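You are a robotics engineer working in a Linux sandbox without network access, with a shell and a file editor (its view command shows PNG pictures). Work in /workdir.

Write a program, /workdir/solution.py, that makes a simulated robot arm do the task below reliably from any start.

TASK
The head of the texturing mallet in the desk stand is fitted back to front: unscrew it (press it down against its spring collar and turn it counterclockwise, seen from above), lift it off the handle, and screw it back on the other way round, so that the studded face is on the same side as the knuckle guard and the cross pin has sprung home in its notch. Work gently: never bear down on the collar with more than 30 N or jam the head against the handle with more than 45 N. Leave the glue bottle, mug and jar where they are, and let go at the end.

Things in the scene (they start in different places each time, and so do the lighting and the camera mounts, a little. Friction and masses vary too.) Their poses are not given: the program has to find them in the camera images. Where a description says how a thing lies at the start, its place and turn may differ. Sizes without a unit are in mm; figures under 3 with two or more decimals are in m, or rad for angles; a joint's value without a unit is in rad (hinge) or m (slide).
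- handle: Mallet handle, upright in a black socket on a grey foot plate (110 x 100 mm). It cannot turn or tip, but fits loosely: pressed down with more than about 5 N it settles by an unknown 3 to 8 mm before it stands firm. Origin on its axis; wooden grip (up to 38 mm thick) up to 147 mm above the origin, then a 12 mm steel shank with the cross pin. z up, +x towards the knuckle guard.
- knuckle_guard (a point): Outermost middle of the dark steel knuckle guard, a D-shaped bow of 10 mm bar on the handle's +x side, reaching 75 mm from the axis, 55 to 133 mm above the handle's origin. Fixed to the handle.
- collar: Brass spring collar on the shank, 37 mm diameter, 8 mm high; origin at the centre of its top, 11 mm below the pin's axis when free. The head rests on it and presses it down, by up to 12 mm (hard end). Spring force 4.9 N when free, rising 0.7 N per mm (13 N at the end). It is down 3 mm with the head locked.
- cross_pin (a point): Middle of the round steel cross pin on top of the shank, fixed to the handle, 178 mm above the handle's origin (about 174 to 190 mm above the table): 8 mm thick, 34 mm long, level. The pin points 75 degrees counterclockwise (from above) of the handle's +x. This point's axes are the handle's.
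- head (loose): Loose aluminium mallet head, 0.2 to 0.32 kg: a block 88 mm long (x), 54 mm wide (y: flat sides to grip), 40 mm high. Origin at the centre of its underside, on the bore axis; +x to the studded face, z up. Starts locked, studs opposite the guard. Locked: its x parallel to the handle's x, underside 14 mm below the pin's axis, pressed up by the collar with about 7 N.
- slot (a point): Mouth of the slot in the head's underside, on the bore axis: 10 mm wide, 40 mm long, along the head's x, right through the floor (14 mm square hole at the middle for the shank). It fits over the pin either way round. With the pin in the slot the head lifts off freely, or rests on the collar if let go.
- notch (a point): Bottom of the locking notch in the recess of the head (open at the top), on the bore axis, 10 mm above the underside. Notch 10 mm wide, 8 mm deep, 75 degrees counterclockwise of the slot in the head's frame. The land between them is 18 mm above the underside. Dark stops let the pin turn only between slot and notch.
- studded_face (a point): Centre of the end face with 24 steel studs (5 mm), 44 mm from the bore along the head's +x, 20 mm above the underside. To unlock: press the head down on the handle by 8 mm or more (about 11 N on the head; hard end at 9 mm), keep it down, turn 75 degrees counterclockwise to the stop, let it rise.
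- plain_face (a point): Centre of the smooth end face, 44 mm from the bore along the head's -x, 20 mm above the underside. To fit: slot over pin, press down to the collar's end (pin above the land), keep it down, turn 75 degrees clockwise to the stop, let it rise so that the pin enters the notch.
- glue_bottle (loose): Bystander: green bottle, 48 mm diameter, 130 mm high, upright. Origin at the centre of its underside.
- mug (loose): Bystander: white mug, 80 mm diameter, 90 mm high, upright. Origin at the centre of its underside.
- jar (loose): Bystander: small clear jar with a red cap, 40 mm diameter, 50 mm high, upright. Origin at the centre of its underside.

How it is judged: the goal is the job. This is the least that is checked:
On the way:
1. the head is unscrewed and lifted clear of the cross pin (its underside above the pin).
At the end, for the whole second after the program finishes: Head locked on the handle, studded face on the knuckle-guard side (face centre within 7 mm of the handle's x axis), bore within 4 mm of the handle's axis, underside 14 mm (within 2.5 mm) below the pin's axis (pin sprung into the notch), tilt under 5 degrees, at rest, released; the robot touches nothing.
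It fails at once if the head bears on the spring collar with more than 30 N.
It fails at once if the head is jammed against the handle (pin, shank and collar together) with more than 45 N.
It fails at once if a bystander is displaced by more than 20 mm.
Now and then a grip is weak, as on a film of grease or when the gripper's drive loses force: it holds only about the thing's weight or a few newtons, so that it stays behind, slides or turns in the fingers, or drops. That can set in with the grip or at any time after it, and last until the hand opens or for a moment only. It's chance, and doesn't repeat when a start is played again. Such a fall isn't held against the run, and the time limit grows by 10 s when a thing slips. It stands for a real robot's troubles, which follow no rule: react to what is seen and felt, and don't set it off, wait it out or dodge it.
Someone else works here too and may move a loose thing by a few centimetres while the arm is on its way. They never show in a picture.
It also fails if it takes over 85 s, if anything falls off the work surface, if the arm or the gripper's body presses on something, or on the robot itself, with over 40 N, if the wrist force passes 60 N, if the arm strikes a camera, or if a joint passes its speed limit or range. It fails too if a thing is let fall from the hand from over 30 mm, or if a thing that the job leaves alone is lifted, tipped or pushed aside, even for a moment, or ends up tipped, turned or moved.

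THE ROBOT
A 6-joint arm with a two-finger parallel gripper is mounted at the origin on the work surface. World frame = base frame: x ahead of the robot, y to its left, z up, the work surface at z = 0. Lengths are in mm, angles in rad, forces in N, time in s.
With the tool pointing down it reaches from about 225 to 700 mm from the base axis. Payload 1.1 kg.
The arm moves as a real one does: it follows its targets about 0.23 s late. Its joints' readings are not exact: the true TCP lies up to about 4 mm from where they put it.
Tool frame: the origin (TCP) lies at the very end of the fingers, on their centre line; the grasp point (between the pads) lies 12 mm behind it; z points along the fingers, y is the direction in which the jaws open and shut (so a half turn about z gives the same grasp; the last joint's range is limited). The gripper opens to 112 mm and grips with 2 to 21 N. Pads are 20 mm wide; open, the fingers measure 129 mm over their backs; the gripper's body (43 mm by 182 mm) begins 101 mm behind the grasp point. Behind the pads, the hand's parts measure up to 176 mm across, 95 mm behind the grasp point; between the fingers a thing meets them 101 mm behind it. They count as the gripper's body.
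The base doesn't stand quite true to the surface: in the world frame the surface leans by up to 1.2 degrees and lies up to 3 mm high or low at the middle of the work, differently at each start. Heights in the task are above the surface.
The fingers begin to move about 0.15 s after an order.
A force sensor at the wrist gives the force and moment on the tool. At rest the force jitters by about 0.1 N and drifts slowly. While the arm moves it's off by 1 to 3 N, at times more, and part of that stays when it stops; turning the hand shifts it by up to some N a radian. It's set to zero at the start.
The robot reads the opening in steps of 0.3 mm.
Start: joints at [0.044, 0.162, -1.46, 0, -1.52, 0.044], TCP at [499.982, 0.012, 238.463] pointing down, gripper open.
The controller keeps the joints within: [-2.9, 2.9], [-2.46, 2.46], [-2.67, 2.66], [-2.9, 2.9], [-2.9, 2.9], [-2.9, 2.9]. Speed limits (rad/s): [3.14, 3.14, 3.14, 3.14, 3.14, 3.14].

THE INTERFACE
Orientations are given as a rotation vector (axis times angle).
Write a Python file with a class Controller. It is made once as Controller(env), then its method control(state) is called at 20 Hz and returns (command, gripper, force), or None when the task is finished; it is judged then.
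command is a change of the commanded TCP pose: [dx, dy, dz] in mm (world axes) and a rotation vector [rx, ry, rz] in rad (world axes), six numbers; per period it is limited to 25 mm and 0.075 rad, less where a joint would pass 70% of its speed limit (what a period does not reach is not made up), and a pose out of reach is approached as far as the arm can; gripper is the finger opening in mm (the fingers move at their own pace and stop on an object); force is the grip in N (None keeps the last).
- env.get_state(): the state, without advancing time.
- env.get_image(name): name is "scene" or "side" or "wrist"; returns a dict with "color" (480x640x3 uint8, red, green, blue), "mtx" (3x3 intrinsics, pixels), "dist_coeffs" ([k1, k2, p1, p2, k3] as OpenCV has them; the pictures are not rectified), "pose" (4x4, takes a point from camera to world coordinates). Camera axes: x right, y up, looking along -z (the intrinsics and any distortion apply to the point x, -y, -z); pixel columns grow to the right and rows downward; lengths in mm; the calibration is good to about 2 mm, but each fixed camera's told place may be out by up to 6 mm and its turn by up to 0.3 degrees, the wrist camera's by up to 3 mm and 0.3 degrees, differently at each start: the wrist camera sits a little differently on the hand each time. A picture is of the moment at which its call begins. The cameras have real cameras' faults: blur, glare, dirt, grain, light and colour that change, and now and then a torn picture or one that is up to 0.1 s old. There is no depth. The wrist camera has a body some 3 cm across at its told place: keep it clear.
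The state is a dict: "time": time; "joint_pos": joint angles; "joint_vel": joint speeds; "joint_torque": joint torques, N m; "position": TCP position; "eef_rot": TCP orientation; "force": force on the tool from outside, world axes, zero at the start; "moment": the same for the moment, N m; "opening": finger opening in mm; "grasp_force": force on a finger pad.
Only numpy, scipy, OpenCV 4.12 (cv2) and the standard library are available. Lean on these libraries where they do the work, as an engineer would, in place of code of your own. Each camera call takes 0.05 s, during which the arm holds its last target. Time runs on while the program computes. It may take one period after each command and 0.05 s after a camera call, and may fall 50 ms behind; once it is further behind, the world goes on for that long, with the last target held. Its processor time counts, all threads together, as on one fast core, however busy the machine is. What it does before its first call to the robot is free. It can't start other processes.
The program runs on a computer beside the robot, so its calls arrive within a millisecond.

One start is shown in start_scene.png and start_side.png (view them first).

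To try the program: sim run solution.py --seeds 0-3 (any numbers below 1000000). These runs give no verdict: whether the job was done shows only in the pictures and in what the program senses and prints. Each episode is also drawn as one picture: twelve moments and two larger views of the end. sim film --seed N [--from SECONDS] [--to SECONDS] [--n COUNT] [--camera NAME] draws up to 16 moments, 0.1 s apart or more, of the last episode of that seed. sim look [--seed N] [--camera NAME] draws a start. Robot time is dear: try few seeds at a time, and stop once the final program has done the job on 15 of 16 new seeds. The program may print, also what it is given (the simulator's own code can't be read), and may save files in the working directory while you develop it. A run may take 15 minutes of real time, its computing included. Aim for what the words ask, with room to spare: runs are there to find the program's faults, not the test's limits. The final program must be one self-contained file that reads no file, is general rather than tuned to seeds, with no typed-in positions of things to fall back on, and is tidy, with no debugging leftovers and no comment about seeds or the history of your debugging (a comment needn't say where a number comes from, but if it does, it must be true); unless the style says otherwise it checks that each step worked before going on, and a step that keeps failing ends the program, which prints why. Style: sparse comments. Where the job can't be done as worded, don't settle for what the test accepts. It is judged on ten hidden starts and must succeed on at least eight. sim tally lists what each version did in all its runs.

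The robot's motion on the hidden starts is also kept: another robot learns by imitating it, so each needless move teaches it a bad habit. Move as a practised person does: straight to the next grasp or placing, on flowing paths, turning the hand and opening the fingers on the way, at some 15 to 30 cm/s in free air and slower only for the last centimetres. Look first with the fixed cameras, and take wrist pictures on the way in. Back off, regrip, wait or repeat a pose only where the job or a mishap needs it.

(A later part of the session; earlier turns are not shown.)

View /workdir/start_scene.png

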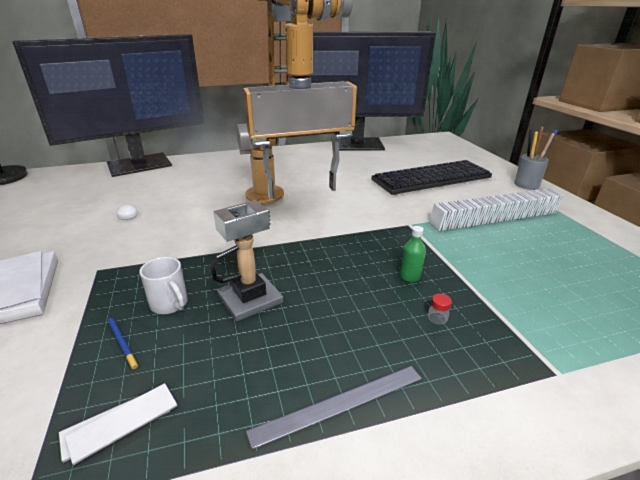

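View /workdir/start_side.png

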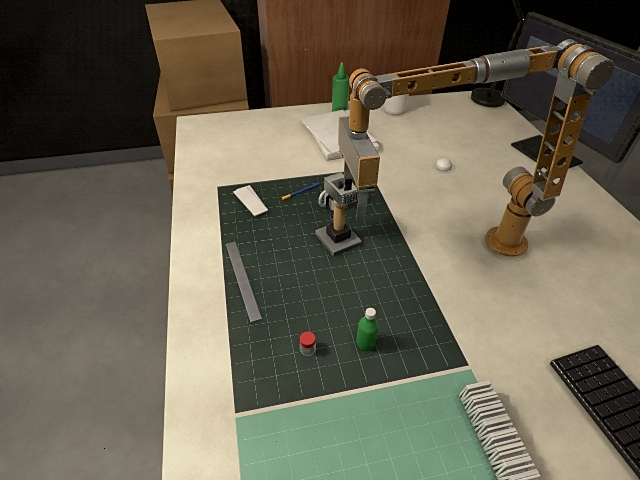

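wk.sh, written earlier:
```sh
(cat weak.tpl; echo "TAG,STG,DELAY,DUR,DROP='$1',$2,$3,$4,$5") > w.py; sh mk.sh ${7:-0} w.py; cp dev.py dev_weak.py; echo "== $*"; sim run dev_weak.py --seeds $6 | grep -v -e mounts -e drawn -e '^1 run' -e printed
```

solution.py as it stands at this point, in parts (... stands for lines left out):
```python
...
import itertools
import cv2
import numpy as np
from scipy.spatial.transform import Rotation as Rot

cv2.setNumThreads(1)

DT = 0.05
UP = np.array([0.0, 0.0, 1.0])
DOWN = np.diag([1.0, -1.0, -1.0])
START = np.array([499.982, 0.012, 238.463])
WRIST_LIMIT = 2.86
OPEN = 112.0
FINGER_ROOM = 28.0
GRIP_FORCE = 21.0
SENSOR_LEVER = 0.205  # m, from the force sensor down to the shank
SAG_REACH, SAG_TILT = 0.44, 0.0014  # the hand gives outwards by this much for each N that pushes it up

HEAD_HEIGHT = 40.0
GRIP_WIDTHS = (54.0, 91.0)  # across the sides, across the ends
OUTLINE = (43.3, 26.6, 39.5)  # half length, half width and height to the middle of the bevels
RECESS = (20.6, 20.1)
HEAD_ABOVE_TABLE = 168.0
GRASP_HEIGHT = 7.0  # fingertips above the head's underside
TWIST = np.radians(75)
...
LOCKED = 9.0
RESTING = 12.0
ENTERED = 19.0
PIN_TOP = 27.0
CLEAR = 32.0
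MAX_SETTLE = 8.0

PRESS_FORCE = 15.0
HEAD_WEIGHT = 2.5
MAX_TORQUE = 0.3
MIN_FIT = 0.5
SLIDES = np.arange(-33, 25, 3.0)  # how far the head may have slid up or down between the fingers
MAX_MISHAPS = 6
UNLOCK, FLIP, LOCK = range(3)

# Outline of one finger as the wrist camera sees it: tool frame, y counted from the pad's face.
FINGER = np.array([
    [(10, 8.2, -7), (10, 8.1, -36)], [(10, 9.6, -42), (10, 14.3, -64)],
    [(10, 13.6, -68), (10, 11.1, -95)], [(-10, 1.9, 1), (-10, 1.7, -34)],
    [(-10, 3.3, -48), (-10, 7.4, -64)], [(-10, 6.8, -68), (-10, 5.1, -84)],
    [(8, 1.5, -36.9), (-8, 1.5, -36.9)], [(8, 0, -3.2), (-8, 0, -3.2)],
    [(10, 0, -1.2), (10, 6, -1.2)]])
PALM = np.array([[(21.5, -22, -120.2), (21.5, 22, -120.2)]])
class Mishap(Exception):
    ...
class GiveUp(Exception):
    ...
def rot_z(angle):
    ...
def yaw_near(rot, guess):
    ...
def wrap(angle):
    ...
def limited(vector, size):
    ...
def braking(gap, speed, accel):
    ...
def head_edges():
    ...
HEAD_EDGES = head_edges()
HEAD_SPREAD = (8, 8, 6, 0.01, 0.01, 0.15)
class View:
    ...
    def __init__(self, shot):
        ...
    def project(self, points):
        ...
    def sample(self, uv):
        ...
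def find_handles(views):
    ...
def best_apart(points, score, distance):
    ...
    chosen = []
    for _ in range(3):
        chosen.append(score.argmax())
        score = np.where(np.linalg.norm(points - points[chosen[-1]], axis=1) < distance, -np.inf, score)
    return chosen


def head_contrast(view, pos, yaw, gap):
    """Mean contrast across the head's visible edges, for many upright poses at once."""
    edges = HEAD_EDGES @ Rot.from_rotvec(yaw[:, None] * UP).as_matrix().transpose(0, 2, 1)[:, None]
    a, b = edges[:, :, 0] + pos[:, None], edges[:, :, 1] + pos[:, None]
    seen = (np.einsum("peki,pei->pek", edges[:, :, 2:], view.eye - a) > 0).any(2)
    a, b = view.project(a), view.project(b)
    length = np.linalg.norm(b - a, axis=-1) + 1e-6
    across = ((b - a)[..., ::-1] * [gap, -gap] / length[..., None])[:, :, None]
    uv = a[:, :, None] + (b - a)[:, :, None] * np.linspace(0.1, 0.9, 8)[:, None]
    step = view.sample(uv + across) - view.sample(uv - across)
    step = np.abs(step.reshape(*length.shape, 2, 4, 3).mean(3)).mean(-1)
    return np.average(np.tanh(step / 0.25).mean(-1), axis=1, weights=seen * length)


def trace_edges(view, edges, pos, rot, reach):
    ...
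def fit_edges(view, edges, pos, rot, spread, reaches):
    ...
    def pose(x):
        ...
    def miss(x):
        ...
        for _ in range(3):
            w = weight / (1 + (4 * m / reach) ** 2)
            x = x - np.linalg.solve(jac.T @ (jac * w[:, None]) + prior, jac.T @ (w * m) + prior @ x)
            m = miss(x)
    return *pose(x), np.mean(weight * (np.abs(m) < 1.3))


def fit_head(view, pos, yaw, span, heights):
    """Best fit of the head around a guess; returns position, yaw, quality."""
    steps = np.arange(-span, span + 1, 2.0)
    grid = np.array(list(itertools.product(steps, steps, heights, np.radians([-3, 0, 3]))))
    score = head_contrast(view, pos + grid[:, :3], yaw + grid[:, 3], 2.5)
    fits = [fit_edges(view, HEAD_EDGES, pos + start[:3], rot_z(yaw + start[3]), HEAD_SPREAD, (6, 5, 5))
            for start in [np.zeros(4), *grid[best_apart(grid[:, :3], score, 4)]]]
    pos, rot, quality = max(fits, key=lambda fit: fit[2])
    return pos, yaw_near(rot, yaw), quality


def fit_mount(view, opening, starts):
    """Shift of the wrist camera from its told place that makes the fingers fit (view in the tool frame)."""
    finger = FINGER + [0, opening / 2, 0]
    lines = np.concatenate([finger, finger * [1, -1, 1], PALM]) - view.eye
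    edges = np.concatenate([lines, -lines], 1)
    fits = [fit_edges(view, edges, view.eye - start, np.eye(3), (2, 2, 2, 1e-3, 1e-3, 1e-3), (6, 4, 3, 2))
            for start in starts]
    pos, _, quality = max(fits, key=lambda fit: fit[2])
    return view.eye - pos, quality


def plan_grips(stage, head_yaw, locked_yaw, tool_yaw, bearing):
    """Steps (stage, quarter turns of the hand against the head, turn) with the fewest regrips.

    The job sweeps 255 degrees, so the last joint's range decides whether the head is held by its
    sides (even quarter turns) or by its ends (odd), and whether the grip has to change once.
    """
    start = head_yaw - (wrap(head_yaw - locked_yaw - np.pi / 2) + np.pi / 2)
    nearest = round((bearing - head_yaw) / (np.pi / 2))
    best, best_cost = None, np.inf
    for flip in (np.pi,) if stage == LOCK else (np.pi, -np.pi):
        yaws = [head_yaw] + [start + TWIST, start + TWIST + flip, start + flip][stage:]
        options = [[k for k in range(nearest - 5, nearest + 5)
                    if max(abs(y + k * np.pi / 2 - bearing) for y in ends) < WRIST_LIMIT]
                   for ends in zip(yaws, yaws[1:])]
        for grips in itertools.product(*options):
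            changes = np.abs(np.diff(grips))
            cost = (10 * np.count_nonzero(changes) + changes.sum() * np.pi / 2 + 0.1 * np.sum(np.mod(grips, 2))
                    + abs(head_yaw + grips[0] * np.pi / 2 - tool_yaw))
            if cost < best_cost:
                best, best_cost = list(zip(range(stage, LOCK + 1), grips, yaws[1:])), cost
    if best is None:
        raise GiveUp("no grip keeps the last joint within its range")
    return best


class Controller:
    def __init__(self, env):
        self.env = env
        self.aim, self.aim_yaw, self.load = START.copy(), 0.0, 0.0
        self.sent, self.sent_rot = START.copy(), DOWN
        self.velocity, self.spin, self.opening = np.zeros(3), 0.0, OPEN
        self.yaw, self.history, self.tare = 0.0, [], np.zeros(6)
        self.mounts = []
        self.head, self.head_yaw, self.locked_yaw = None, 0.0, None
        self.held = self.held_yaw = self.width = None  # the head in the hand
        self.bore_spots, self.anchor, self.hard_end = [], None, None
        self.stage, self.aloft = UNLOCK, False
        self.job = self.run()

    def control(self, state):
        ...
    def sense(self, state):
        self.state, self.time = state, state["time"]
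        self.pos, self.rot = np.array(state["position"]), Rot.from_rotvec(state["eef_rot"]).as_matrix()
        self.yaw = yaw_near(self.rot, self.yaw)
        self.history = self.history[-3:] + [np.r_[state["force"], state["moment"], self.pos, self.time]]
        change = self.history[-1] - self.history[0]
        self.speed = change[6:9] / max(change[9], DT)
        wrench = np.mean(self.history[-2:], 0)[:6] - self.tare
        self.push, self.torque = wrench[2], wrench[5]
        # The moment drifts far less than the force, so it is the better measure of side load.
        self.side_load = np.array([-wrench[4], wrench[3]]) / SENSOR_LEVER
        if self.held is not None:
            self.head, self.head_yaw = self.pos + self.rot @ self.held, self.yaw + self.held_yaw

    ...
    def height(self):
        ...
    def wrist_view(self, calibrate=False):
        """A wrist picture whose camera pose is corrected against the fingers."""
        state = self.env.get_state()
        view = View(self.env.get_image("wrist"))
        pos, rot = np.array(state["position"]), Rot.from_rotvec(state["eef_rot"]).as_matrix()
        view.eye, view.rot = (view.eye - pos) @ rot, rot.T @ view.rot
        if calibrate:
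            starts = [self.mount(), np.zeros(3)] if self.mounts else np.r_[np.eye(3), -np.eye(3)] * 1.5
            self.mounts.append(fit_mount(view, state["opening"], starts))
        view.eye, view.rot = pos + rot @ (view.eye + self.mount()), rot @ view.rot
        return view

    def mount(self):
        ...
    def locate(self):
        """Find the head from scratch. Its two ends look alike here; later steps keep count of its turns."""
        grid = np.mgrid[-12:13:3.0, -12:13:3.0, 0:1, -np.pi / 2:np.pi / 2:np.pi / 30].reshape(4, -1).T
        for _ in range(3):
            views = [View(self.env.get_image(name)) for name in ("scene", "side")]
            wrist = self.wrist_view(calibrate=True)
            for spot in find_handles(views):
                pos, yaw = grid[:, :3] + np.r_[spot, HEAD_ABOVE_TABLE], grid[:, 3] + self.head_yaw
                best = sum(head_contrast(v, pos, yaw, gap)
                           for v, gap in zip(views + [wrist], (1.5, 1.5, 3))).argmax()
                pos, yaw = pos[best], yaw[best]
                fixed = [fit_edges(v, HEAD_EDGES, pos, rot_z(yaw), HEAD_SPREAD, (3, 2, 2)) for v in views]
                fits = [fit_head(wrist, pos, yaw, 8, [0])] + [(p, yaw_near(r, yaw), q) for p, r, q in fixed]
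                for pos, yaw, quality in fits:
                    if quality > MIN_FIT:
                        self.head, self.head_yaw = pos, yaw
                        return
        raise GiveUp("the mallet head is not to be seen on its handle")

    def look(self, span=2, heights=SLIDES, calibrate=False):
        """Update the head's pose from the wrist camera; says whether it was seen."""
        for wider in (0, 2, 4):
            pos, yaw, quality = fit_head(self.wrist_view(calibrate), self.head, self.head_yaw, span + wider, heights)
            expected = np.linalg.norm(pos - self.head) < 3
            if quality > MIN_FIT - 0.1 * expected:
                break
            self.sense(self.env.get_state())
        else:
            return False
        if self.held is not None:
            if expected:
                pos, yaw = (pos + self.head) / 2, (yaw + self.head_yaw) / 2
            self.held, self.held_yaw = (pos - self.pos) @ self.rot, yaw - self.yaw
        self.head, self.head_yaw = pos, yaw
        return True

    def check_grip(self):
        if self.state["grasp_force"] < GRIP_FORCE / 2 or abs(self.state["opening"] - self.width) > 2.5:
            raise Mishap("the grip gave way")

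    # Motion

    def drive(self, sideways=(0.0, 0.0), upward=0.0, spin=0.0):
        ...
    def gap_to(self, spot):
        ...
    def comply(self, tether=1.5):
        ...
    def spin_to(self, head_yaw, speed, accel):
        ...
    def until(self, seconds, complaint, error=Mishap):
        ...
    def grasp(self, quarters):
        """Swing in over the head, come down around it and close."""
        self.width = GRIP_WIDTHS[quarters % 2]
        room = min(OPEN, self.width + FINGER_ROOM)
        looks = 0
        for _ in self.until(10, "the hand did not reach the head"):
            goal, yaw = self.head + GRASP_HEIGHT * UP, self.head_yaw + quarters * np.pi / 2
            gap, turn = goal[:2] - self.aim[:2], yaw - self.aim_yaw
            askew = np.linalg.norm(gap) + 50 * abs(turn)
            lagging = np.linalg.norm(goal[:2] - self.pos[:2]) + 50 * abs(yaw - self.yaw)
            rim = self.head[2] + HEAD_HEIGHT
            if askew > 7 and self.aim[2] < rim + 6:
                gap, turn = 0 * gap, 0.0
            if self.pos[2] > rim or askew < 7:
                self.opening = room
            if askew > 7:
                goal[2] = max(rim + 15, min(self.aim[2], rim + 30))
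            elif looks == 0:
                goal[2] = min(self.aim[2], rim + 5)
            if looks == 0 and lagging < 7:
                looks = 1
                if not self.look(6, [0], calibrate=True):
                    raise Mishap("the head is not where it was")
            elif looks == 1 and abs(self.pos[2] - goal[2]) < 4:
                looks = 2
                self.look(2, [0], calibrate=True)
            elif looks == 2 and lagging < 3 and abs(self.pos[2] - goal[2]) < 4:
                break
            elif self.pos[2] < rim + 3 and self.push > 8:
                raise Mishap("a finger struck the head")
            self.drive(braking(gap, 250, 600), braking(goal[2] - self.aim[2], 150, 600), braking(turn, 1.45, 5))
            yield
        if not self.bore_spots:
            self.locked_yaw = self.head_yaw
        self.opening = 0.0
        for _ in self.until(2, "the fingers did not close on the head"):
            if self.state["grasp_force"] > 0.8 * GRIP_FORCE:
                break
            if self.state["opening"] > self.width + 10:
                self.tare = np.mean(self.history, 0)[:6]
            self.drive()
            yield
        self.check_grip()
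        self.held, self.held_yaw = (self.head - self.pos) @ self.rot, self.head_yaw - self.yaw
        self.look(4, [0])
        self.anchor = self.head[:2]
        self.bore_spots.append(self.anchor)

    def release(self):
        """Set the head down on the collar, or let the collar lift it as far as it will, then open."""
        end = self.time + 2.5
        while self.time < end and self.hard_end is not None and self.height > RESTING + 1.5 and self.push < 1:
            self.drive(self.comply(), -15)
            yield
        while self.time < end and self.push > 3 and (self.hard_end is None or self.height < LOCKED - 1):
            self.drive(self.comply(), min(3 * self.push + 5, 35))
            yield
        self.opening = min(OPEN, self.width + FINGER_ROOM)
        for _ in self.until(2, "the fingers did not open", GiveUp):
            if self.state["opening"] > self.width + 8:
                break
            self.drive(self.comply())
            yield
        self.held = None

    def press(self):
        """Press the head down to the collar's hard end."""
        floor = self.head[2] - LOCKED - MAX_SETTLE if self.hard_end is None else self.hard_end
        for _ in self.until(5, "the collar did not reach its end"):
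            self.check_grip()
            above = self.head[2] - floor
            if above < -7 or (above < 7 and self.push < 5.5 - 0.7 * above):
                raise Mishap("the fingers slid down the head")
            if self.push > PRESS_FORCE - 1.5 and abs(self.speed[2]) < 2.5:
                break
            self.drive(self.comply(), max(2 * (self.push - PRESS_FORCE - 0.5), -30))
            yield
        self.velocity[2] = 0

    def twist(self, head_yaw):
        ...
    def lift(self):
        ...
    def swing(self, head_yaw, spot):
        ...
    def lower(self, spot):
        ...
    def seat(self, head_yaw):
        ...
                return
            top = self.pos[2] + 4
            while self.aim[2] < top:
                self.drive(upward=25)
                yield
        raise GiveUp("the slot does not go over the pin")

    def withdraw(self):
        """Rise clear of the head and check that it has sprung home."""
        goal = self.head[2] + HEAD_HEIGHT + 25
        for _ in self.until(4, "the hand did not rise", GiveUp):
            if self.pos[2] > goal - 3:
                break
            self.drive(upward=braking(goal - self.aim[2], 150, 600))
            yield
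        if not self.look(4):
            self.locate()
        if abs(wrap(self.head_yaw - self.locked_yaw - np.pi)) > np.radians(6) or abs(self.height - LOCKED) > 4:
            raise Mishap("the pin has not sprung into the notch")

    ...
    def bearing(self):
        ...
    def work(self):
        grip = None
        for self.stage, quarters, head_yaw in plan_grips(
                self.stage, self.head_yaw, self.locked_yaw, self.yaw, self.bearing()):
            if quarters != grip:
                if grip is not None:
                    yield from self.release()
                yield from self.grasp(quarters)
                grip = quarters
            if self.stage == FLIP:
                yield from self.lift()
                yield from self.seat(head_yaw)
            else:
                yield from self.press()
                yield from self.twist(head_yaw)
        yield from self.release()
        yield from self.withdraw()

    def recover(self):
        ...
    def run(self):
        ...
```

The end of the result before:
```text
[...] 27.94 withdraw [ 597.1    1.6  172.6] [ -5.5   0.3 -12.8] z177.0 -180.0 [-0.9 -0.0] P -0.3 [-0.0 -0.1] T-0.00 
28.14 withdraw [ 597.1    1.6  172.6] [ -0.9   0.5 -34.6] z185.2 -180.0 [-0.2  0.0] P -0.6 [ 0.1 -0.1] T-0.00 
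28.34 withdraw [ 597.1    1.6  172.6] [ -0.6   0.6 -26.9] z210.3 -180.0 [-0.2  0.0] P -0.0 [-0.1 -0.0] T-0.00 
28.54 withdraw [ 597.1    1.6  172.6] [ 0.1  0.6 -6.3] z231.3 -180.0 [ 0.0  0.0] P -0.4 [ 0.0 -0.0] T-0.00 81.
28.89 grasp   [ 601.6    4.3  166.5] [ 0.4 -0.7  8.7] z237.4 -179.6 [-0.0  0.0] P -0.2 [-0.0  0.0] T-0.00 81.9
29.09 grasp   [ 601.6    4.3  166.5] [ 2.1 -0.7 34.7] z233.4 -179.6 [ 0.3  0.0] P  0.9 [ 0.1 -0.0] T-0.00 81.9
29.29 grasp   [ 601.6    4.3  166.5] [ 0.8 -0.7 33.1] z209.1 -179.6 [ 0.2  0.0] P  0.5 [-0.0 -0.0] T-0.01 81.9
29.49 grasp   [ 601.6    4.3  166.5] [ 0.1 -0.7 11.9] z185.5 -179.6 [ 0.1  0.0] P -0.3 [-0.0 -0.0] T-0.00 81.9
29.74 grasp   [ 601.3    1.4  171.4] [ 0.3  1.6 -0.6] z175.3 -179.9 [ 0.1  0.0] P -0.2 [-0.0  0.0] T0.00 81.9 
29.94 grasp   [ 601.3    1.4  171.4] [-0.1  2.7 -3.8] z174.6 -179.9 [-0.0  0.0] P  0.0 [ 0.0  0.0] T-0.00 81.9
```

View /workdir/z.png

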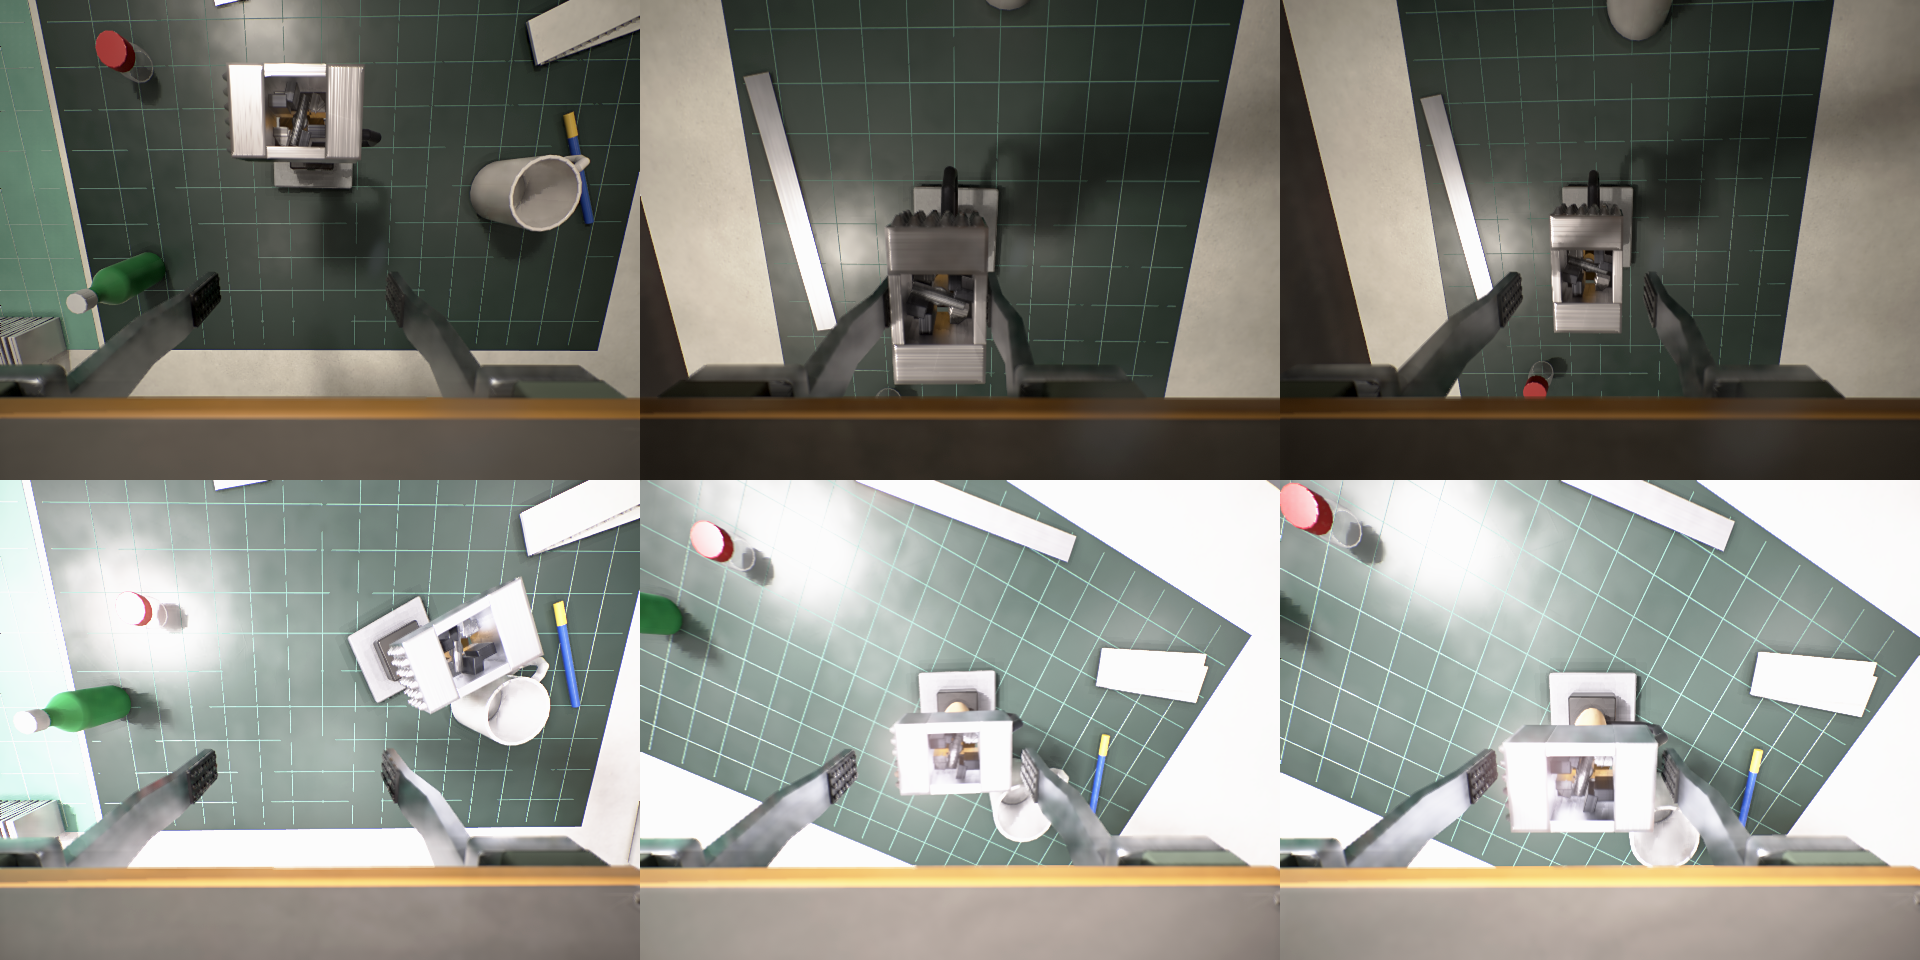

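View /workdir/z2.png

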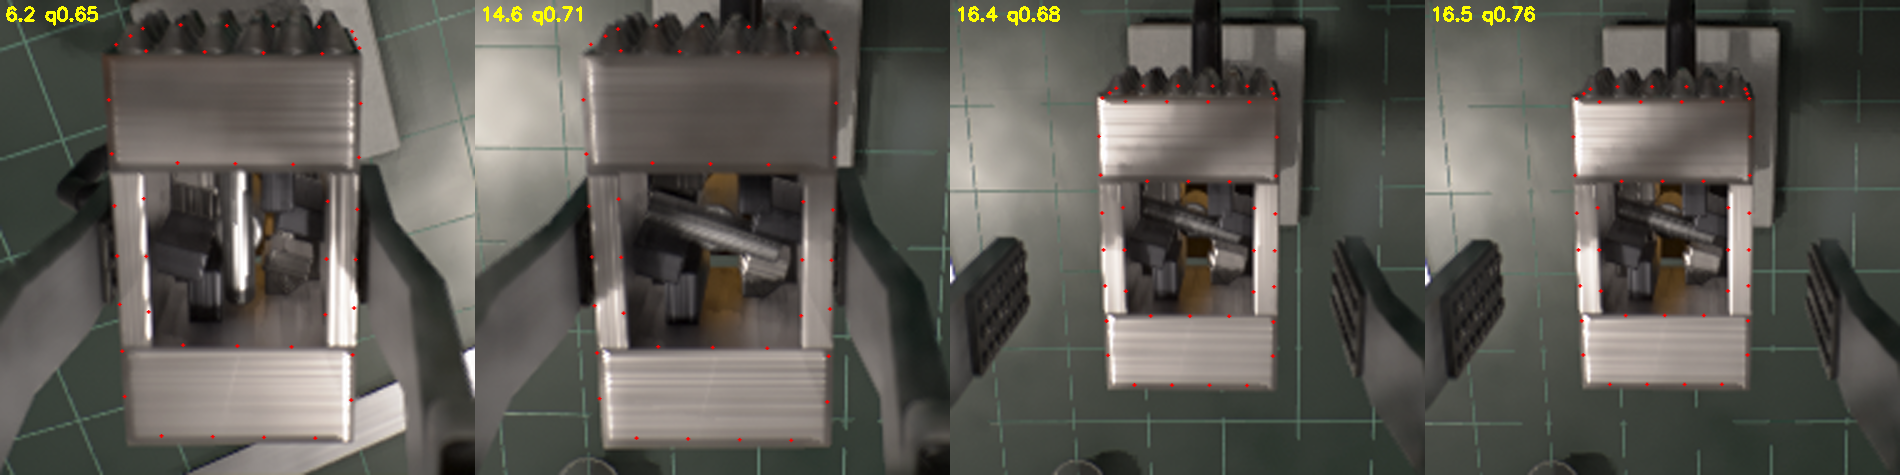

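```bash
cd /workdir; python3 - <<'E'
s=open('solution.py').read()
def rep(a,b):
    global s
    assert s.count(a)==1,a
    s=s.replace(a,b)
def between(a,b,new):
    global s
    i=s.index(a);j=s.index(b,i)
    s=s[:i]+new+s[j:]
rep('''def head_contrast(view, pos, yaw, gap):
    """Mean contrast across the head's visible edges, for many upright poses at once."""
    edges = HEAD_EDGES @''','''def edge_contrast(view, edges, pos, yaw, gap):
    """Mean contrast across a model's visible edges, for many upright poses at once."""
    edges = edges @''')
rep("head_contrast(view, pos + grid","edge_contrast(view, HEAD_EDGES, pos + grid")
rep("head_contrast(v, pos","edge_contrast(v, HEAD_EDGES, pos")
between("def fit_mount","def plan_grips",'''def fit_mount(view, opening):
    """Shift of the wrist camera from its told place that makes the fingers fit (view in the tool frame)."""
    finger = FINGER + [0, opening / 2, 0]
    lines = np.concatenate([finger, finger * [1, -1, 1], PALM]) - view.eye
    edges = np.concatenate([lines, -lines], 1)
    grid = np.mgrid[-4:4.1:0.8, -4:4.1:0.8, -4:4.1:1.0].reshape(3, -1).T
    grid = grid[np.linalg.norm(grid, axis=1) < 4.2]
    score = edge_contrast(view, edges, view.eye - grid, np.zeros(len(grid)), 1.8)
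    fits = [fit_edges(view, edges, view.eye - start, np.eye(3), (2, 2, 2, 1e-3, 1e-3, 1e-3), (4, 3, 2))
            for start in grid[best_apart(grid, score, 1.5)]]
    pos, _, quality = max(fits, key=lambda fit: fit[2])
    return view.eye - pos, quality


''')
between("            starts = [self.mount()","        view.eye, view.rot = pos +",'''            self.mounts.append(fit_mount(view, state["opening"]))
''')
between("    def withdraw","    # The job",'''    def check_locked(self):
        """The head must have been felt or seen to spring up into the notch."""
        felt = self.height
        self.look(4)
        if abs(wrap(self.head_yaw - self.locked_yaw - np.pi)) > np.radians(6) or max(felt, self.height) < 5.5:
            raise Mishap("the pin has not sprung into the notch")

    def withdraw(self):
        goal = self.head[2] + HEAD_HEIGHT + 25
        for _ in self.until(4, "the hand did not rise", GiveUp):
            if self.pos[2] > goal - 5:
                return
            self.drive(upward=braking(goal - self.aim[2], 150, 600))
            yield

''')
rep("        yield from self.withdraw()\n","        self.check_locked()\n        yield from self.withdraw()\n")
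open('solution.py','w').write(s)
E
cat > t10.py <<'E'
import pickle,glob,time
from solution import *
np.set_printoptions(precision=1,suppress=True,linewidth=200)
for f in sorted(glob.glob('log/e*'))[1:]:
    L,I,K=pickle.load(open(f,'rb'));W=[i for i in I if i[0]=='wrist'][:3];o=[];t=time.process_time()
    for _,sh,st in W:
        v=View(sh);pos,rot=np.array(st["position"]),Rot.from_rotvec(st["eef_rot"]).as_matrix()
        v.eye,v.rot=(v.eye-pos)@rot,rot.T@v.rot
        m,q=fit_mount(v,st['opening']);o.append(f"{m} {q:.2f}")
    print(f[-12:],*o,round((time.process_time()-t)/3,3),sep=' | ')
E
python3 t10.py
```

```text
44031980.pkl | [0.6 2.8 0. ] 0.71 | [0.5 2.8 0.2] 0.70 | [0.6 2.8 0.1] 0.80 | 0.029
03652550.pkl | [-2.8  0.2 -1.3] 0.84 | [-2.8  0.3 -1.4] 0.81 | [-2.7  0.3 -1.5] 0.82 | 0.028
88485688.pkl | [-0.9  0.8  1.2] 0.52 | [-0.6  1.   0.8] 0.65 | [-0.6  0.9  0.9] 0.60 | 0.024
33354862.pkl | [ 1.5  0.6 -0.7] 0.65 | [ 1.8  0.9 -1. ] 0.61 | [ 1.8  0.6 -1. ] 0.64 | 0.025
47840891.pkl | [-1.3  0.7 -2.4] 0.81 | [-1.1  0.8 -2.8] 0.70 | [-1.1  0.8 -2.8] 0.75 | 0.027
38053503.pkl | [0.  2.1 0.4] 0.84 | [-0.1  2.   0.5] 0.70 | [-0.1  2.   0.7] 0.74 | 0.028
94539617.pkl | [-0.6  1.5  0.3] 0.71 | [-0.6  1.7  0.3] 0.66 | [-0.3  1.7 -0.1] 0.78 | 0.026
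72716799.pkl | [-0.6 -0.4  0.8] 0.81 | [-0.7 -0.5  0.9] 0.60 | [-0.6 -0.3  0.8] 0.62 | 0.026
93291245.pkl | [-0.5 -0.1  1.8] 0.75 | [-0.5 -0.3  1.8] 0.83 | [-0.4 -0.2  1.7] 0.80 | 0.027
63036249.pkl | [-1.6  1.   1.7] 0.78 | [-1.9  1.   2.1] 0.48 | [-1.3  1.2  1.3] 0.57 | 0.029
75387693.pkl | [-0.4 -0.6  1.2] 0.83 | [-0.5 -0.5  1.3] 0.73 | [-0.5 -0.6  1.4] 0.75 | 0.028
02780727.pkl | [0.6 0.1 0.3] 0.69 | [0.7 0.2 0.5] 0.78 | [0.7 0.2 0.5] 0.82 | 0.027
05745580.pkl | [-1.3  3.5  1.6] 0.73 | [-1.   3.7  1.3] 0.73 | [-1.   3.5  1.3] 0.75 | 0.027
18855018.pkl | [ 0.5  0.3 -1.1] 0.72 | [ 0.5  0.4 -1. ] 0.67 | [ 0.5  0.3 -1.2] 0.77 | 0.026
07620863.pkl | [-0.1  0.6  2.1] 0.71 | [-0.5  0.8  2.6] 0.53 | [0.2 0.7 1.9] 0.62 | 0.027
38036845.pkl | [0.8 2.5 0.1] 0.71 | [ 0.9  2.7 -0.1] 0.66 | [0.8 2.5 0.1] 0.71 | 0.028
75294675.pkl | [-0.7  0.7  0.6] 0.81 | [-0.7  0.8  0.7] 0.76 | [-0.7  0.7  0.6] 0.77 | 0.029
82278519.pkl | [-3.   2.9 -0.4] 0.83 | [-3.3  3.  -0.2] 0.68 | [-3.   2.9 -0.9] 0.73 | 0.026
48357849.pkl | [1.5 1.5 0.4] 0.65 | [1.6 1.5 0.4] 0.68 | [1.6 1.6 0.4] 0.70 | 0.026
11278501.pkl | [-0.7 -0.9 -1.2] 0.65 | [-0.8 -0.8 -1.1] 0.66 | [-0.8 -0.8 -1.3] 0.68 | 0.026
35605799.pkl | [-1.5  0.9  0.4] 0.69 | [-1.8  0.6  0.7] 0.48 | [-1.5  1.   0.4] 0.57 | 0.027
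```

```bash
cd /workdir; python3 - <<'E'
s=open('solution.py').read()
def rep(a,b):
    global s
    assert s.count(a)==1,a
    s=s.replace(a,b)
rep("np.mgrid[-4:4.1:0.8, -4:4.1:0.8, -4:4.1:1.0]","np.mgrid[-4.8:4.9:0.8, -4.8:4.9:0.8, -4:4.1:1.0]");rep("< 4.2]","< 5]")
rep("self.look(2, [0], calibrate=True)","self.look(2, [0])")
rep("WRIST_LIMIT = 2.86","WRIST_LIMIT = 2.85")
rep("grips, yaws[1:])), cost","grips, np.array(yaws[1:]) - locked_yaw)), cost")
rep("quarter turns of the hand against the head, turn) with the fewest regrips.","quarter turns of the hand on the head, head's turn from its start) with fewest regrips.")
rep("for self.stage, quarters, head_yaw in plan_grips(","for self.stage, quarters, turn in plan_grips(")
rep("                yield from self.seat(head_yaw)\n","                yield from self.seat(self.locked_yaw + turn)\n")
rep("yield from self.twist(head_yaw)","yield from self.twist(self.locked_yaw + turn)")
open('solution.py','w').write(s)
E
sh wk.sh swing 1 0.6 0.9 1 5 1; sh wk.sh swing 1 0.8 0.6 1 24 1; sh wk.sh twist 2 0.8 0.2 0 21; sh wk.sh twist 0 0.1 99 0 4
```

```text
== swing 1 0.6 0.9 1 5 1
seed 5: ran (20.51 s, 0.16 s of it while the program computed)
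  peaks (forces smoothed over 0.04 s; joint_speed as a share of its limit): {'wrist_N': 16.85, 'joint_speed': 0.59}
       1.51 look grasp    q=0.76 [510.7 146.6 171.6] -0.3 held None 
       2.21 look grasp    q=0.68 [511.  145.4 173.2] -0.8 held None 
       2.76 look grasp    q=0.74 [511.  145.5 173. ] 0.0 held [1.1 0.3 5.7] 
       5.71 look twist    q=0.71 [513.4 145.3 160.2] 74.4 held [1.4 0.1 5.6] 
       7.01 look lift     q=0.72 [512.2 146.7 190.9] 75.1 held [1.4 0.3 4.7] h=30.7
    weak at 7.6083
       9.76 look seat     q=0.38 [512.5 144.8 197.5] 254.6 held [1.4 0.3 4.7] h=37.3
      11.61 look lower    q=0.39 [509.5 145.5 185.4] 255.0 held [1.4 0.3 4.7] h=25.1
      12.06 look seat     q=0.37 [506.7 145.2 187.1] 255.0 held [1.4 0.3 4.7] h=26.9
      13.91 look lower    q=0.41 [509.2 145.7 181.2] 255.0 held [1.4 0.3 4.7] h=21.0
      17.36 look twist    q=0.54 [511.  147.4 160.7] 182.2 held [-3.8  0.  13.4] h=0.5
      18.51 look check_locked q=0.79 [510.3 146.8 168.8] 180.0 held None h=8.1
    Done: the head is locked the other way round.
    e1799224994309101420.pkl grasp 2.8s F[-1,2] S0.8 T0.05|press 1.3s F[-0,13] S1.8 T0.02|twist 1.6s F[14,17] S2.3 T0.05|lift 1.3s F[-4,16] S2.6 T0.04|swing 2.6s F[-3,0] S1.3 T0.06|lower 1.9s F[-3,6] S5.2 T0.05|seat 0.4s F[2,2] S2.8 T0.05|swing 0.1s F[2,2] S3.0 T0.04|lower 1.8s F[-1,7] S3.1 T0.05|press 1.8s F[6,14] S2.0 T0.05|twist 1.7s F[14,16] S4.7 T0.21|release 1.2s F[-2,14] S5.0 T0.22|withdraw 0.7s F[-1,-0] S1.5 T0.07|end 0.1s F[-0,-0] S0.5 T0.06
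    q [0.87, 0.76, 0.68, 0.74, 0.71, 0.72, 0.42, 0.35, 0.38, 0.38, 0.41, 0.39, 0.4, 0.4, 0.37, 0.42, 0.39, 0.41, 0.54, 0.79] mq 0.84 endh 8.1 gf 0.9229867905378342 hz [6.0, 6.0, 5.0, 5.0, 5.0, 5.0, 5.0, 13.0]
    seated offset (along,across) [ 3.9 -0.5] width 54.272 j6 [-2.78, 1.68]
    true axis [510.2 146.7] used [511.5 145. ] e true [-2.  -0.1] held [1.3 0.3 5.2] err [3.3 0.4]
== swing 1 0.8 0.6 1 24 1
seed 24: ran (16.39 s, 0.14 s of it while the program computed)
  peaks (forces smoothed over 0.04 s; joint_speed as a share of its limit): {'wrist_N': 17.4, 'joint_speed': 0.48}
       1.24 look grasp    q=0.61 [ 573.7 -120.8  175.6] 0.3 held None 
       1.94 look grasp    q=0.60 [ 573.7 -121.   174.5] 0.4 held None 
       2.39 look grasp    q=0.60 [ 573.6 -121.   174.3] 0.2 held [0.7 1.3 8.4] 
       5.54 look twist    q=0.57 [ 574.8 -121.2  158.1] 74.1 held [0.2 1.2 9.8] 
       6.89 look lift     q=0.56 [ 575.3 -121.3  186.6] 75.0 held [-0.1  1.2 10.6] h=28.6
    weak at 7.6917
       9.49 look seat     q=0.55 [ 574.5 -123.1  186.3] -103.0 held [ 1.1  1.6 17.7] h=28.2
      10.14 look lower    q=0.51 [ 575.2 -122.6  176.1] -104.8 held [ 1.   1.5 17.9] h=18.0
      13.24 look twist    q=0.73 [ 572.1 -120.9  159.7] -179.0 held [ 0.9  1.3 17.2] h=1.6
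      14.39 look check_locked q=0.70 [ 572.  -121.5  169.9] -180.1 held None h=10.2
    Done: the head is locked the other way round.
    e1799225020646464456.pkl grasp 2.4s F[-1,0] S0.3 T0.02|press 1.5s F[0,13] S1.7 T0.04|twist 1.6s F[14,17] S1.6 T0.05|lift 1.4s F[-3,16] S1.7 T0.07|swing 2.6s F[-4,-0] S0.2 T0.05|lower 0.6s F[-3,-2] S0.5 T0.03|press 1.4s F[-3,13] S0.8 T0.03|twist 1.8s F[14,18] S2.4 T0.03|release 1.1s F[-1,17] S1.6 T0.02|withdraw 0.7s F[-1,0] S0.1 T0.02|end 0.1s F[0,0] S0.1 T0.01
    q [0.59, 0.61, 0.6, 0.6, 0.57, 0.56, 0.55, 0.51, 0.73, 0.7] mq 0.83 endh 10.2 gf 0.0 hz [8.0, 10.0, 11.0, 18.0, 18.0, 17.0]
    seated offset (along,across) [-0.1  1.2] width 91.136 j6 [-1.96, 2.49]
    true axis [ 573.6 -121.5] used [ 574.  -121.1] e true [0.1 0.9] held [ 0.9  1.4 13.3] err [0.8 0.6]
== twist 2 0.8 0.2 0 21
seed 21: ran (22.54 s, 0.14 s of it while the program computed)
  peaks (forces smoothed over 0.04 s; joint_speed as a share of its limit): {'wrist_N': 15.95, 'joint_speed': 0.47}
    weak at 13.6417
    13.7 s: the head rose in the fingers
    15.9 s: the fingers slid down the head
    17.0 s: the fingers slid down the head
    18.0 s: the fingers slid down the head
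    19.1 s: the fingers slid down the head
    20.1 s: the fingers slid down the head
    21.2 s: the fingers slid down the head
    Stopped: too many mishaps
    e1799225068139798397.pkl grasp 2.9s F[-1,1] S0.8 T0.02|press 1.6s F[0,13] S0.8 T0.01|twist 1.7s F[14,17] S1.3 T0.05|lift 1.3s F[-4,16] S1.2 T0.05|swing 2.6s F[-4,-2] S0.2 T0.02|lower 1.1s F[-3,-1] S1.8 T0.02|press 1.6s F[-2,13] S2.8 T0.04|twist 0.9s F[14,16] S2.2 T0.05|recover 0.1s F[10,10] S1.3 T0.04|release 0.3s F[-0,6] S0.9 T0.05|grasp 2.0s F[-1,1] S0.7 T0.02|recover 0.1s F[1,1] S1.4 T0.00|release 0.3s F[0,1] S1.3 T0.01|grasp 0.7s F[-1,0] S0.9 T0.01|recover 0.1s F[-1,-1] S1.3 T0.01|release 0.2s F[-0,-0] S1.2 T0.00|grasp 0.7s F[-0,0] S1.4 T0.01|recover 0.1s F[0,0] S2.6 T0.01|release 0.2s F[0,1] S2.9 T0.02|grasp 0.7s F[-0,1] S0.8 T0.00|recover 0.1s F[0,0] S0.7 T0.00|release 0.2s F[-1,-1] S0.5 T0.00|grasp 0.7s F[-0,0] S1.5 T0.00|recover 0.1s F[0,0] S2.9 T0.01|release 0.2s F[0,1] S3.7 T0.03|grasp 0.7s F[-0,0] S0.3 T0.01|end 0.1s F[0,0] S0.1 T0.01
    q [0.79, 0.73, 0.55, 0.48, 0.47, 0.6, 0.66, 0.67, 0.65, 0.57, 0.68, 0.59, 0.65, 0.59, 0.6, 0.57, 0.61, 0.65, 0.58, 0.58, 0.59, 0.63, 0.58, 0.57, 0.6, 0.64, 0.67, 0.63, 0.59, 0.58, 0.59, 0.63, 0.6] mq 0.72 endh -2.0 gf 20.877380669116974 hz [5.0, 5.0, 5.0, 6.0, 5.0, 6.0, 4.0, 8.0, 6.0, 8.0, 6.0]
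    seated offset (along,across) [ 0.1 -1.4] width 54.01599999999999 j6 [-2.82, 1.15]
    true axis [601.6   3.8] used [602.3   4.7] e true [ 0.2 -0.3] held [1.4 0.5 5.1] err [1.1 0.8]
== twist 0 0.1 99 0 4
seed 4: ran (22.07 s, 0.12 s of it while the program computed)
  peaks (forces smoothed over 0.04 s; joint_speed as a share of its limit): {'wrist_N': 16.69, 'joint_speed': 0.47}
    weak at 4.475
    4.5 s: the head rose in the fingers
    6.5 s: the grip gave way
    Done: the head is locked the other way round.
    e1799225103946398023.pkl grasp 2.9s F[-1,1] S0.3 T0.02|press 1.5s F[0,13] S1.5 T0.01|twist 0.1s F[14,15] S0.7 T0.01|recover 0.1s F[9,9] S1.2 T0.00|release 0.3s F[2,5] S3.9 T0.04|grasp 1.5s F[-1,0] S0.3 T0.01|press 0.2s F[0,0] S0.2 T0.00|recover 0.1s F[0,0] S0.4 T0.00|release 0.3s F[0,1] S1.3 T0.01|grasp 0.7s F[-0,0] S0.3 T0.00|press 1.3s F[-2,13] S1.6 T0.01|twist 1.7s F[14,17] S1.8 T0.04|lift 1.5s F[-4,17] S1.2 T0.04|swing 2.6s F[-4,-2] S0.3 T0.02|lower 1.1s F[-3,-2] S0.3 T0.02|press 1.4s F[-3,13] S1.4 T0.03|twist 1.8s F[14,17] S1.3 T0.05|release 1.2s F[-1,16] S2.4 T0.06|withdraw 0.8s F[-1,1] S0.8 T0.03|end 0.1s F[0,0] S0.4 T0.03
    q [0.76, 0.69, 0.75, 0.6, 0.49, 0.56, 0.54, 0.65, 0.75, 0.63, 0.58, 0.6, 0.71, 0.81, 0.78, 0.71, 0.72, 0.65, 0.61] mq 0.81 endh 10.2 gf 20.920328199863434 hz [4.0, 8.0, 5.0, 5.0, 5.0, 5.0, 5.0, 4.0]
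    seated offset (along,across) [0.6 0.6] width 54.01599999999999 j6 [-2.62, 1.84]
    true axis [594.2 111.2] used [594.7 112.3] e true [-0.6 -0.1] held [-0.1 -0.   4.8] err [0.5 0.1]
```

```bash
cd /workdir; python3 - <<'E'
s=open('solution.py').read()
def rep(a,b):
    global s
    assert s.count(a)==1,a
    s=s.replace(a,b)
def between(a,b,new):
    global s
    i=s.index(a);j=s.index(b,i)
    s=s[:i]+new+s[j:]
rep("def fit_head(view, pos, yaw, span, heights):","def fit_head(view, pos, yaw, span, heights, edges=HEAD_EDGES):")
rep("edge_contrast(view, HEAD_EDGES, pos + grid","edge_contrast(view, edges, pos + grid")
rep("fit_edges(view, HEAD_EDGES, pos + start[:3]","fit_edges(view, edges, pos + start[:3]")
between("        for wider in (0, 2, 4):","        if self.held is not None:\n            if expected",'''        for wider in (0, 2, 4):
            view = self.wrist_view(calibrate)
            pos, yaw, quality = fit_head(view, self.head, self.head_yaw, span + wider, heights)
            expected = np.linalg.norm(pos - self.head) < 3
            if quality > MIN_FIT - 0.05 * expected:
                break
            if wider and self.aloft and self.look_tipped(view):
                return True
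            if wider and expected and quality > MIN_FIT - 0.1:
                break
            self.sense(self.env.get_state())
        else:
            return False
''')
rep('''    def check_grip(self):''','''    def look_tipped(self, view):
        """A head that slips onto the pin may rock about the jaws' axis."""
        axis = self.rot[:, 1] @ rot_z(self.head_yaw)
        models = (HEAD_EDGES @ Rot.from_rotvec(tilt * axis).as_matrix().T for tilt in TIPS)
        pos, _, quality = max((fit_head(view, self.head, self.head_yaw, 4, SLIDES[3:13], edges) for edges in models),
                              key=lambda fit: fit[2])
        if quality < MIN_FIT + 0.05:
            return False
        self.held, self.tipped = (pos - self.pos) @ self.rot, True
        self.sense(self.env.get_state())
        return True

    def check_grip(self):''')
rep("MAX_MISHAPS = 6","TIPS = np.radians([-21, -14, -7, 7, 14, 21])\nMAX_MISHAPS = 8")
rep("self.stage, self.aloft = UNLOCK, False","self.stage, self.aloft, self.tipped = UNLOCK, False, False")
rep("        self.held = None\n\n    def press","        self.held, self.tipped = None, False\n\n    def press")
rep('''        floor = self.head[2] - LOCKED - MAX_SETTLE if self.hard_end is None else self.hard_end
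''','''        if self.tipped:
            raise Mishap("the head tipped in the fingers")
        start = self.head[2]
        floor = start - LOCKED - MAX_SETTLE if self.hard_end is None else self.hard_end
''')
rep('''            if above < -7 or (above < 7 and self.push < 5.5 - 0.7 * above):''','''            too_soft = above < 7 and self.push < min(5.5 - 0.7 * above, 9)
            if self.head[2] < start - 4 and (too_soft or above < -7):''')
open('solution.py','w').write(s)
E
sh wk.sh swing 1 0.6 0.9 1 5 1; sh wk.sh swing 1 0.7 99 1 7 1; sh wk.sh twist 2 0.8 0.2 0 21; sh wk.sh lower 1 0.1 99 0 6
```

```text
== swing 1 0.6 0.9 1 5 1
seed 5: ran (16.43 s, 0.13 s of it while the program computed)
  peaks (forces smoothed over 0.04 s; joint_speed as a share of its limit): {'wrist_N': 17.03, 'joint_speed': 0.59}
       1.48 look grasp    q=0.76 [510.8 145.5 173.3] -0.4 held None 
       2.18 look grasp    q=0.67 [510.9 145.2 173.5] -0.2 held None 
       2.73 look grasp    q=0.67 [510.9 145.2 173.4] -0.2 held [0.4 0.4 7. ] 
       5.73 look twist    q=0.76 [512.9 145.1 160.4] 74.1 held [0.5 0.3 7.1] 
       7.03 look lift     q=0.73 [512.3 146.1 190.9] 74.8 held [0.5 0.4 6.4] h=30.5
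    weak at 7.6333
       9.63 look seat     q=0.52 [513.1 145.6 187.2] 252.5 held [-0.9  0.3 16.3] h=26.8
      10.18 look lower    q=0.51 [514.  145.2 179.2] 254.3 held [-1.1  0.3 16.5] h=18.8
      13.28 look twist    q=0.72 [511.8 145.5 159.3] 181.2 held [-1.   0.3 16.9] h=-1.2
      14.48 look check_locked q=0.76 [511.6 146.7 168.6] 180.1 held None h=9.3
    Done: the head is locked the other way round.
    e1799225155808514693.pkl grasp 2.7s F[-1,1] S0.7 T0.05|press 1.3s F[-0,13] S1.8 T0.02|twist 1.7s F[14,17] S2.9 T0.05|lift 1.3s F[-4,16] S2.5 T0.06|swing 2.6s F[-4,0] S0.8 T0.06|lower 0.6s F[-3,-3] S0.6 T0.03|press 1.4s F[-3,13] S1.7 T0.04|twist 1.7s F[14,16] S2.8 T0.18|release 1.2s F[-1,17] S2.6 T0.19|withdraw 0.6s F[-1,0] S0.6 T0.08|end 0.1s F[-0,-0] S0.5 T0.06
    q [0.87, 0.76, 0.67, 0.67, 0.76, 0.73, 0.52, 0.51, 0.72, 0.76] mq 0.84 endh 9.3 gf 0.2884674025699496 hz [7.0, 7.0, 6.0, 16.0, 16.0, 17.0]
    seated offset (along,across) [-2.  -0.8] width 54.01599999999999 j6 [-2.79, 1.68]
    true axis [511.9 145. ] used [511.4 144.8] e true [-0.1 -0.1] held [-0.4  0.3 11.7] err [-0.2  0.5]
== swing 1 0.7 99 1 7 1
seed 7: stopped at 12.85 s: the program stopped with an error, or used up its computing time (12.85 s, 0.15 s of it while the program computed)
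  peaks (forces smoothed over 0.04 s; joint_speed as a share of its limit): {'wrist_N': 15.65, 'joint_speed': 0.59}
    Traceback (most recent call last):
      File "/workdir/dev_weak.py", line 686, in control
        c=super().control(st)
      File "/workdir/dev_weak.py", line 281, in control
        next(self.job)
        ~~~~^^^^^^^^^^
      File "/workdir/dev_weak.py", line 654, in run
        yield from self.work()
      File "/workdir/dev_weak.py", line 620, in work
        yield from self.seat(self.locked_yaw + turn)
      File "/workdir/dev_weak.py", line 577, in seat
        if self.height < ENTERED or (yield from self.lower(spot)):
                                     ^^^^^^^^^^^^^^^^^^^^^^^^^^^
      File "/workdir/dev_weak.py", line 567, in lower
        self.look()
        ~~~~~~~~~^^
      File "/workdir/dev_weak.py", line 680, in look
        r=super().look(*a,**k)
      File "/workdir/dev_weak.py", line 357, in look
        if wider and self.aloft and self.look_tipped(view):
                                    ~~~~~~~~~~~~~~~~^^^^^^
      File "/workdir/dev_weak.py", line 375, in look_tipped
        pos, _, quality = max((fit_head(view, self.head, self.head_yaw, 4, SLIDES[3:13], edges) for edges in models),
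                          ~~~^^^^^^^^^^^^^^^^^^^^^^^^^^^^^^^^^^^^^^^^^^^^^^^^^^^^^^^^^^^^^^^^^^^^^^^^^^^^^^^^^^^^^^^^
      File "/workdir/dev_weak.py", line 375, in <genexpr>
        pos, _, quality = max((fit_head(view, self.head, self.head_yaw, 4, SLIDES[3:13], edges) for edges in models),
                               ~~~~~~~~^^^^^^^^^^^^^^^^^^^^^^^^^^^^^^^^^^^^^^^^^^^^^^^^^^^^^^^^
    TypeError: fit_head() takes from 4 to 5 positional arguments but 6 were given
       1.55 look grasp    q=0.86 [545.1 167.  179.1] -0.3 held None 
       2.25 look grasp    q=0.71 [544.9 166.2 179.9] -0.5 held None 
       2.80 look grasp    q=0.84 [545.  166.3 179.4] 0.2 held [0.9 0.2 6.9] 
    3.5 s: the fingers slid down the head
       3.80 look recover  q=0.58 [543.8 166.  180.3] 0.7 held None 
       3.80 look grasp    q=0.55 [543.9 166.1 180.2] 1.0 held None 
       4.45 look grasp    q=0.80 [544.1 165.8 179.4] 0.6 held None 
       5.00 look grasp    q=0.76 [544.1 165.9 179.5] 0.5 held [0.4 0.1 7.6] 
       8.20 look twist    q=0.84 [546.5 166.1 165.4] 74.4 held [0.2 0.3 7.7] 
       9.65 look lift     q=0.88 [545.9 166.5 195.1] 75.3 held [0.2 0.3 7.8] h=29.7
    weak at 10.35
      12.30 look seat     q=0.51 [554.6 163.4 188.3] 254.2 held [-6.8  0.  21.2] h=23.0
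== twist 2 0.8 0.2 0 21
seed 21: ran (20.68 s, 0.13 s of it while the program computed)
  peaks (forces smoothed over 0.04 s; joint_speed as a share of its limit): {'wrist_N': 15.96, 'joint_speed': 0.47}
    weak at 13.5333
    13.6 s: the head rose in the fingers
    Done: the head is locked the other way round.
    e1799225227780572210.pkl grasp 2.9s F[-1,1] S0.8 T0.02|press 1.6s F[0,13] S1.2 T0.01|twist 1.7s F[14,17] S1.2 T0.04|lift 1.4s F[-3,16] S1.3 T0.05|swing 2.6s F[-4,-2] S0.2 T0.02|lower 1.0s F[-3,-1] S1.6 T0.06|press 1.6s F[-2,13] S3.0 T0.04|twist 0.9s F[14,16] S2.5 T0.05|recover 0.1s F[9,9] S1.3 T0.05|release 0.2s F[3,7] S0.8 T0.05|grasp 1.5s F[-1,0] S0.7 T0.02|press 1.1s F[-1,13] S2.8 T0.03|twist 1.1s F[14,15] S0.9 T0.02|release 1.1s F[1,15] S1.6 T0.07|withdraw 0.8s F[-1,1] S0.4 T0.07|end 0.1s F[1,1] S0.1 T0.02
    q [0.79, 0.7, 0.58, 0.51, 0.71, 0.62, 0.67, 0.67, 0.55, 0.54, 0.58, 0.59, 0.73, 0.67] mq 0.69 endh 10.3 gf 20.838381350040436 hz [6.0, 5.0, 6.0, 6.0, 6.0, 8.0, 7.0]
    seated offset (along,across) [-0.2 -1.6] width 54.01599999999999 j6 [-2.81, 1.64]
    true axis [602.    3.2] used [602.3   4.9] e true [-0.7 -0.2] held [-0.1  0.3  6.5] err [0.6 0.4]
== lower 1 0.1 99 0 6
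seed 6: ran (19.79 s, 0.14 s of it while the program computed)
  peaks (forces smoothed over 0.04 s; joint_speed as a share of its limit): {'wrist_N': 17.13, 'joint_speed': 0.47}
    weak at 9.3417
    Done: the head is locked the other way round.
    e1799225258411322593.pkl grasp 2.1s F[-0,2] S0.4 T0.02|press 1.6s F[0,13] S1.3 T0.01|twist 1.7s F[14,18] S2.0 T0.07|lift 1.3s F[-3,18] S1.6 T0.07|swing 2.6s F[-3,-1] S0.3 T0.06|lower 1.2s F[-2,3] S1.4 T0.06|release 0.3s F[2,5] S0.5 T0.06|grasp 2.9s F[-1,1] S0.3 T0.06|press 1.3s F[0,13] S1.1 T0.01|twist 1.6s F[14,17] S1.5 T0.12|release 1.2s F[-4,17] S2.4 T0.14|withdraw 0.7s F[-0,0] S0.3 T0.04|end 0.1s F[0,0] S0.2 T0.04
    q [0.68, 0.81, 0.71, 0.64, 0.74, 0.73, 0.72, 0.76, 0.72, 0.68, 0.69, 0.61, 0.55] mq 0.8 endh 10.3 gf 17.855018377304077 hz [7.0, 6.0, 6.0, 5.0, 14.0, 6.0, 5.0]
    seated offset (along,across) [-0.9  0.6] width 91.136 j6 [-1.45, 1.7]
```

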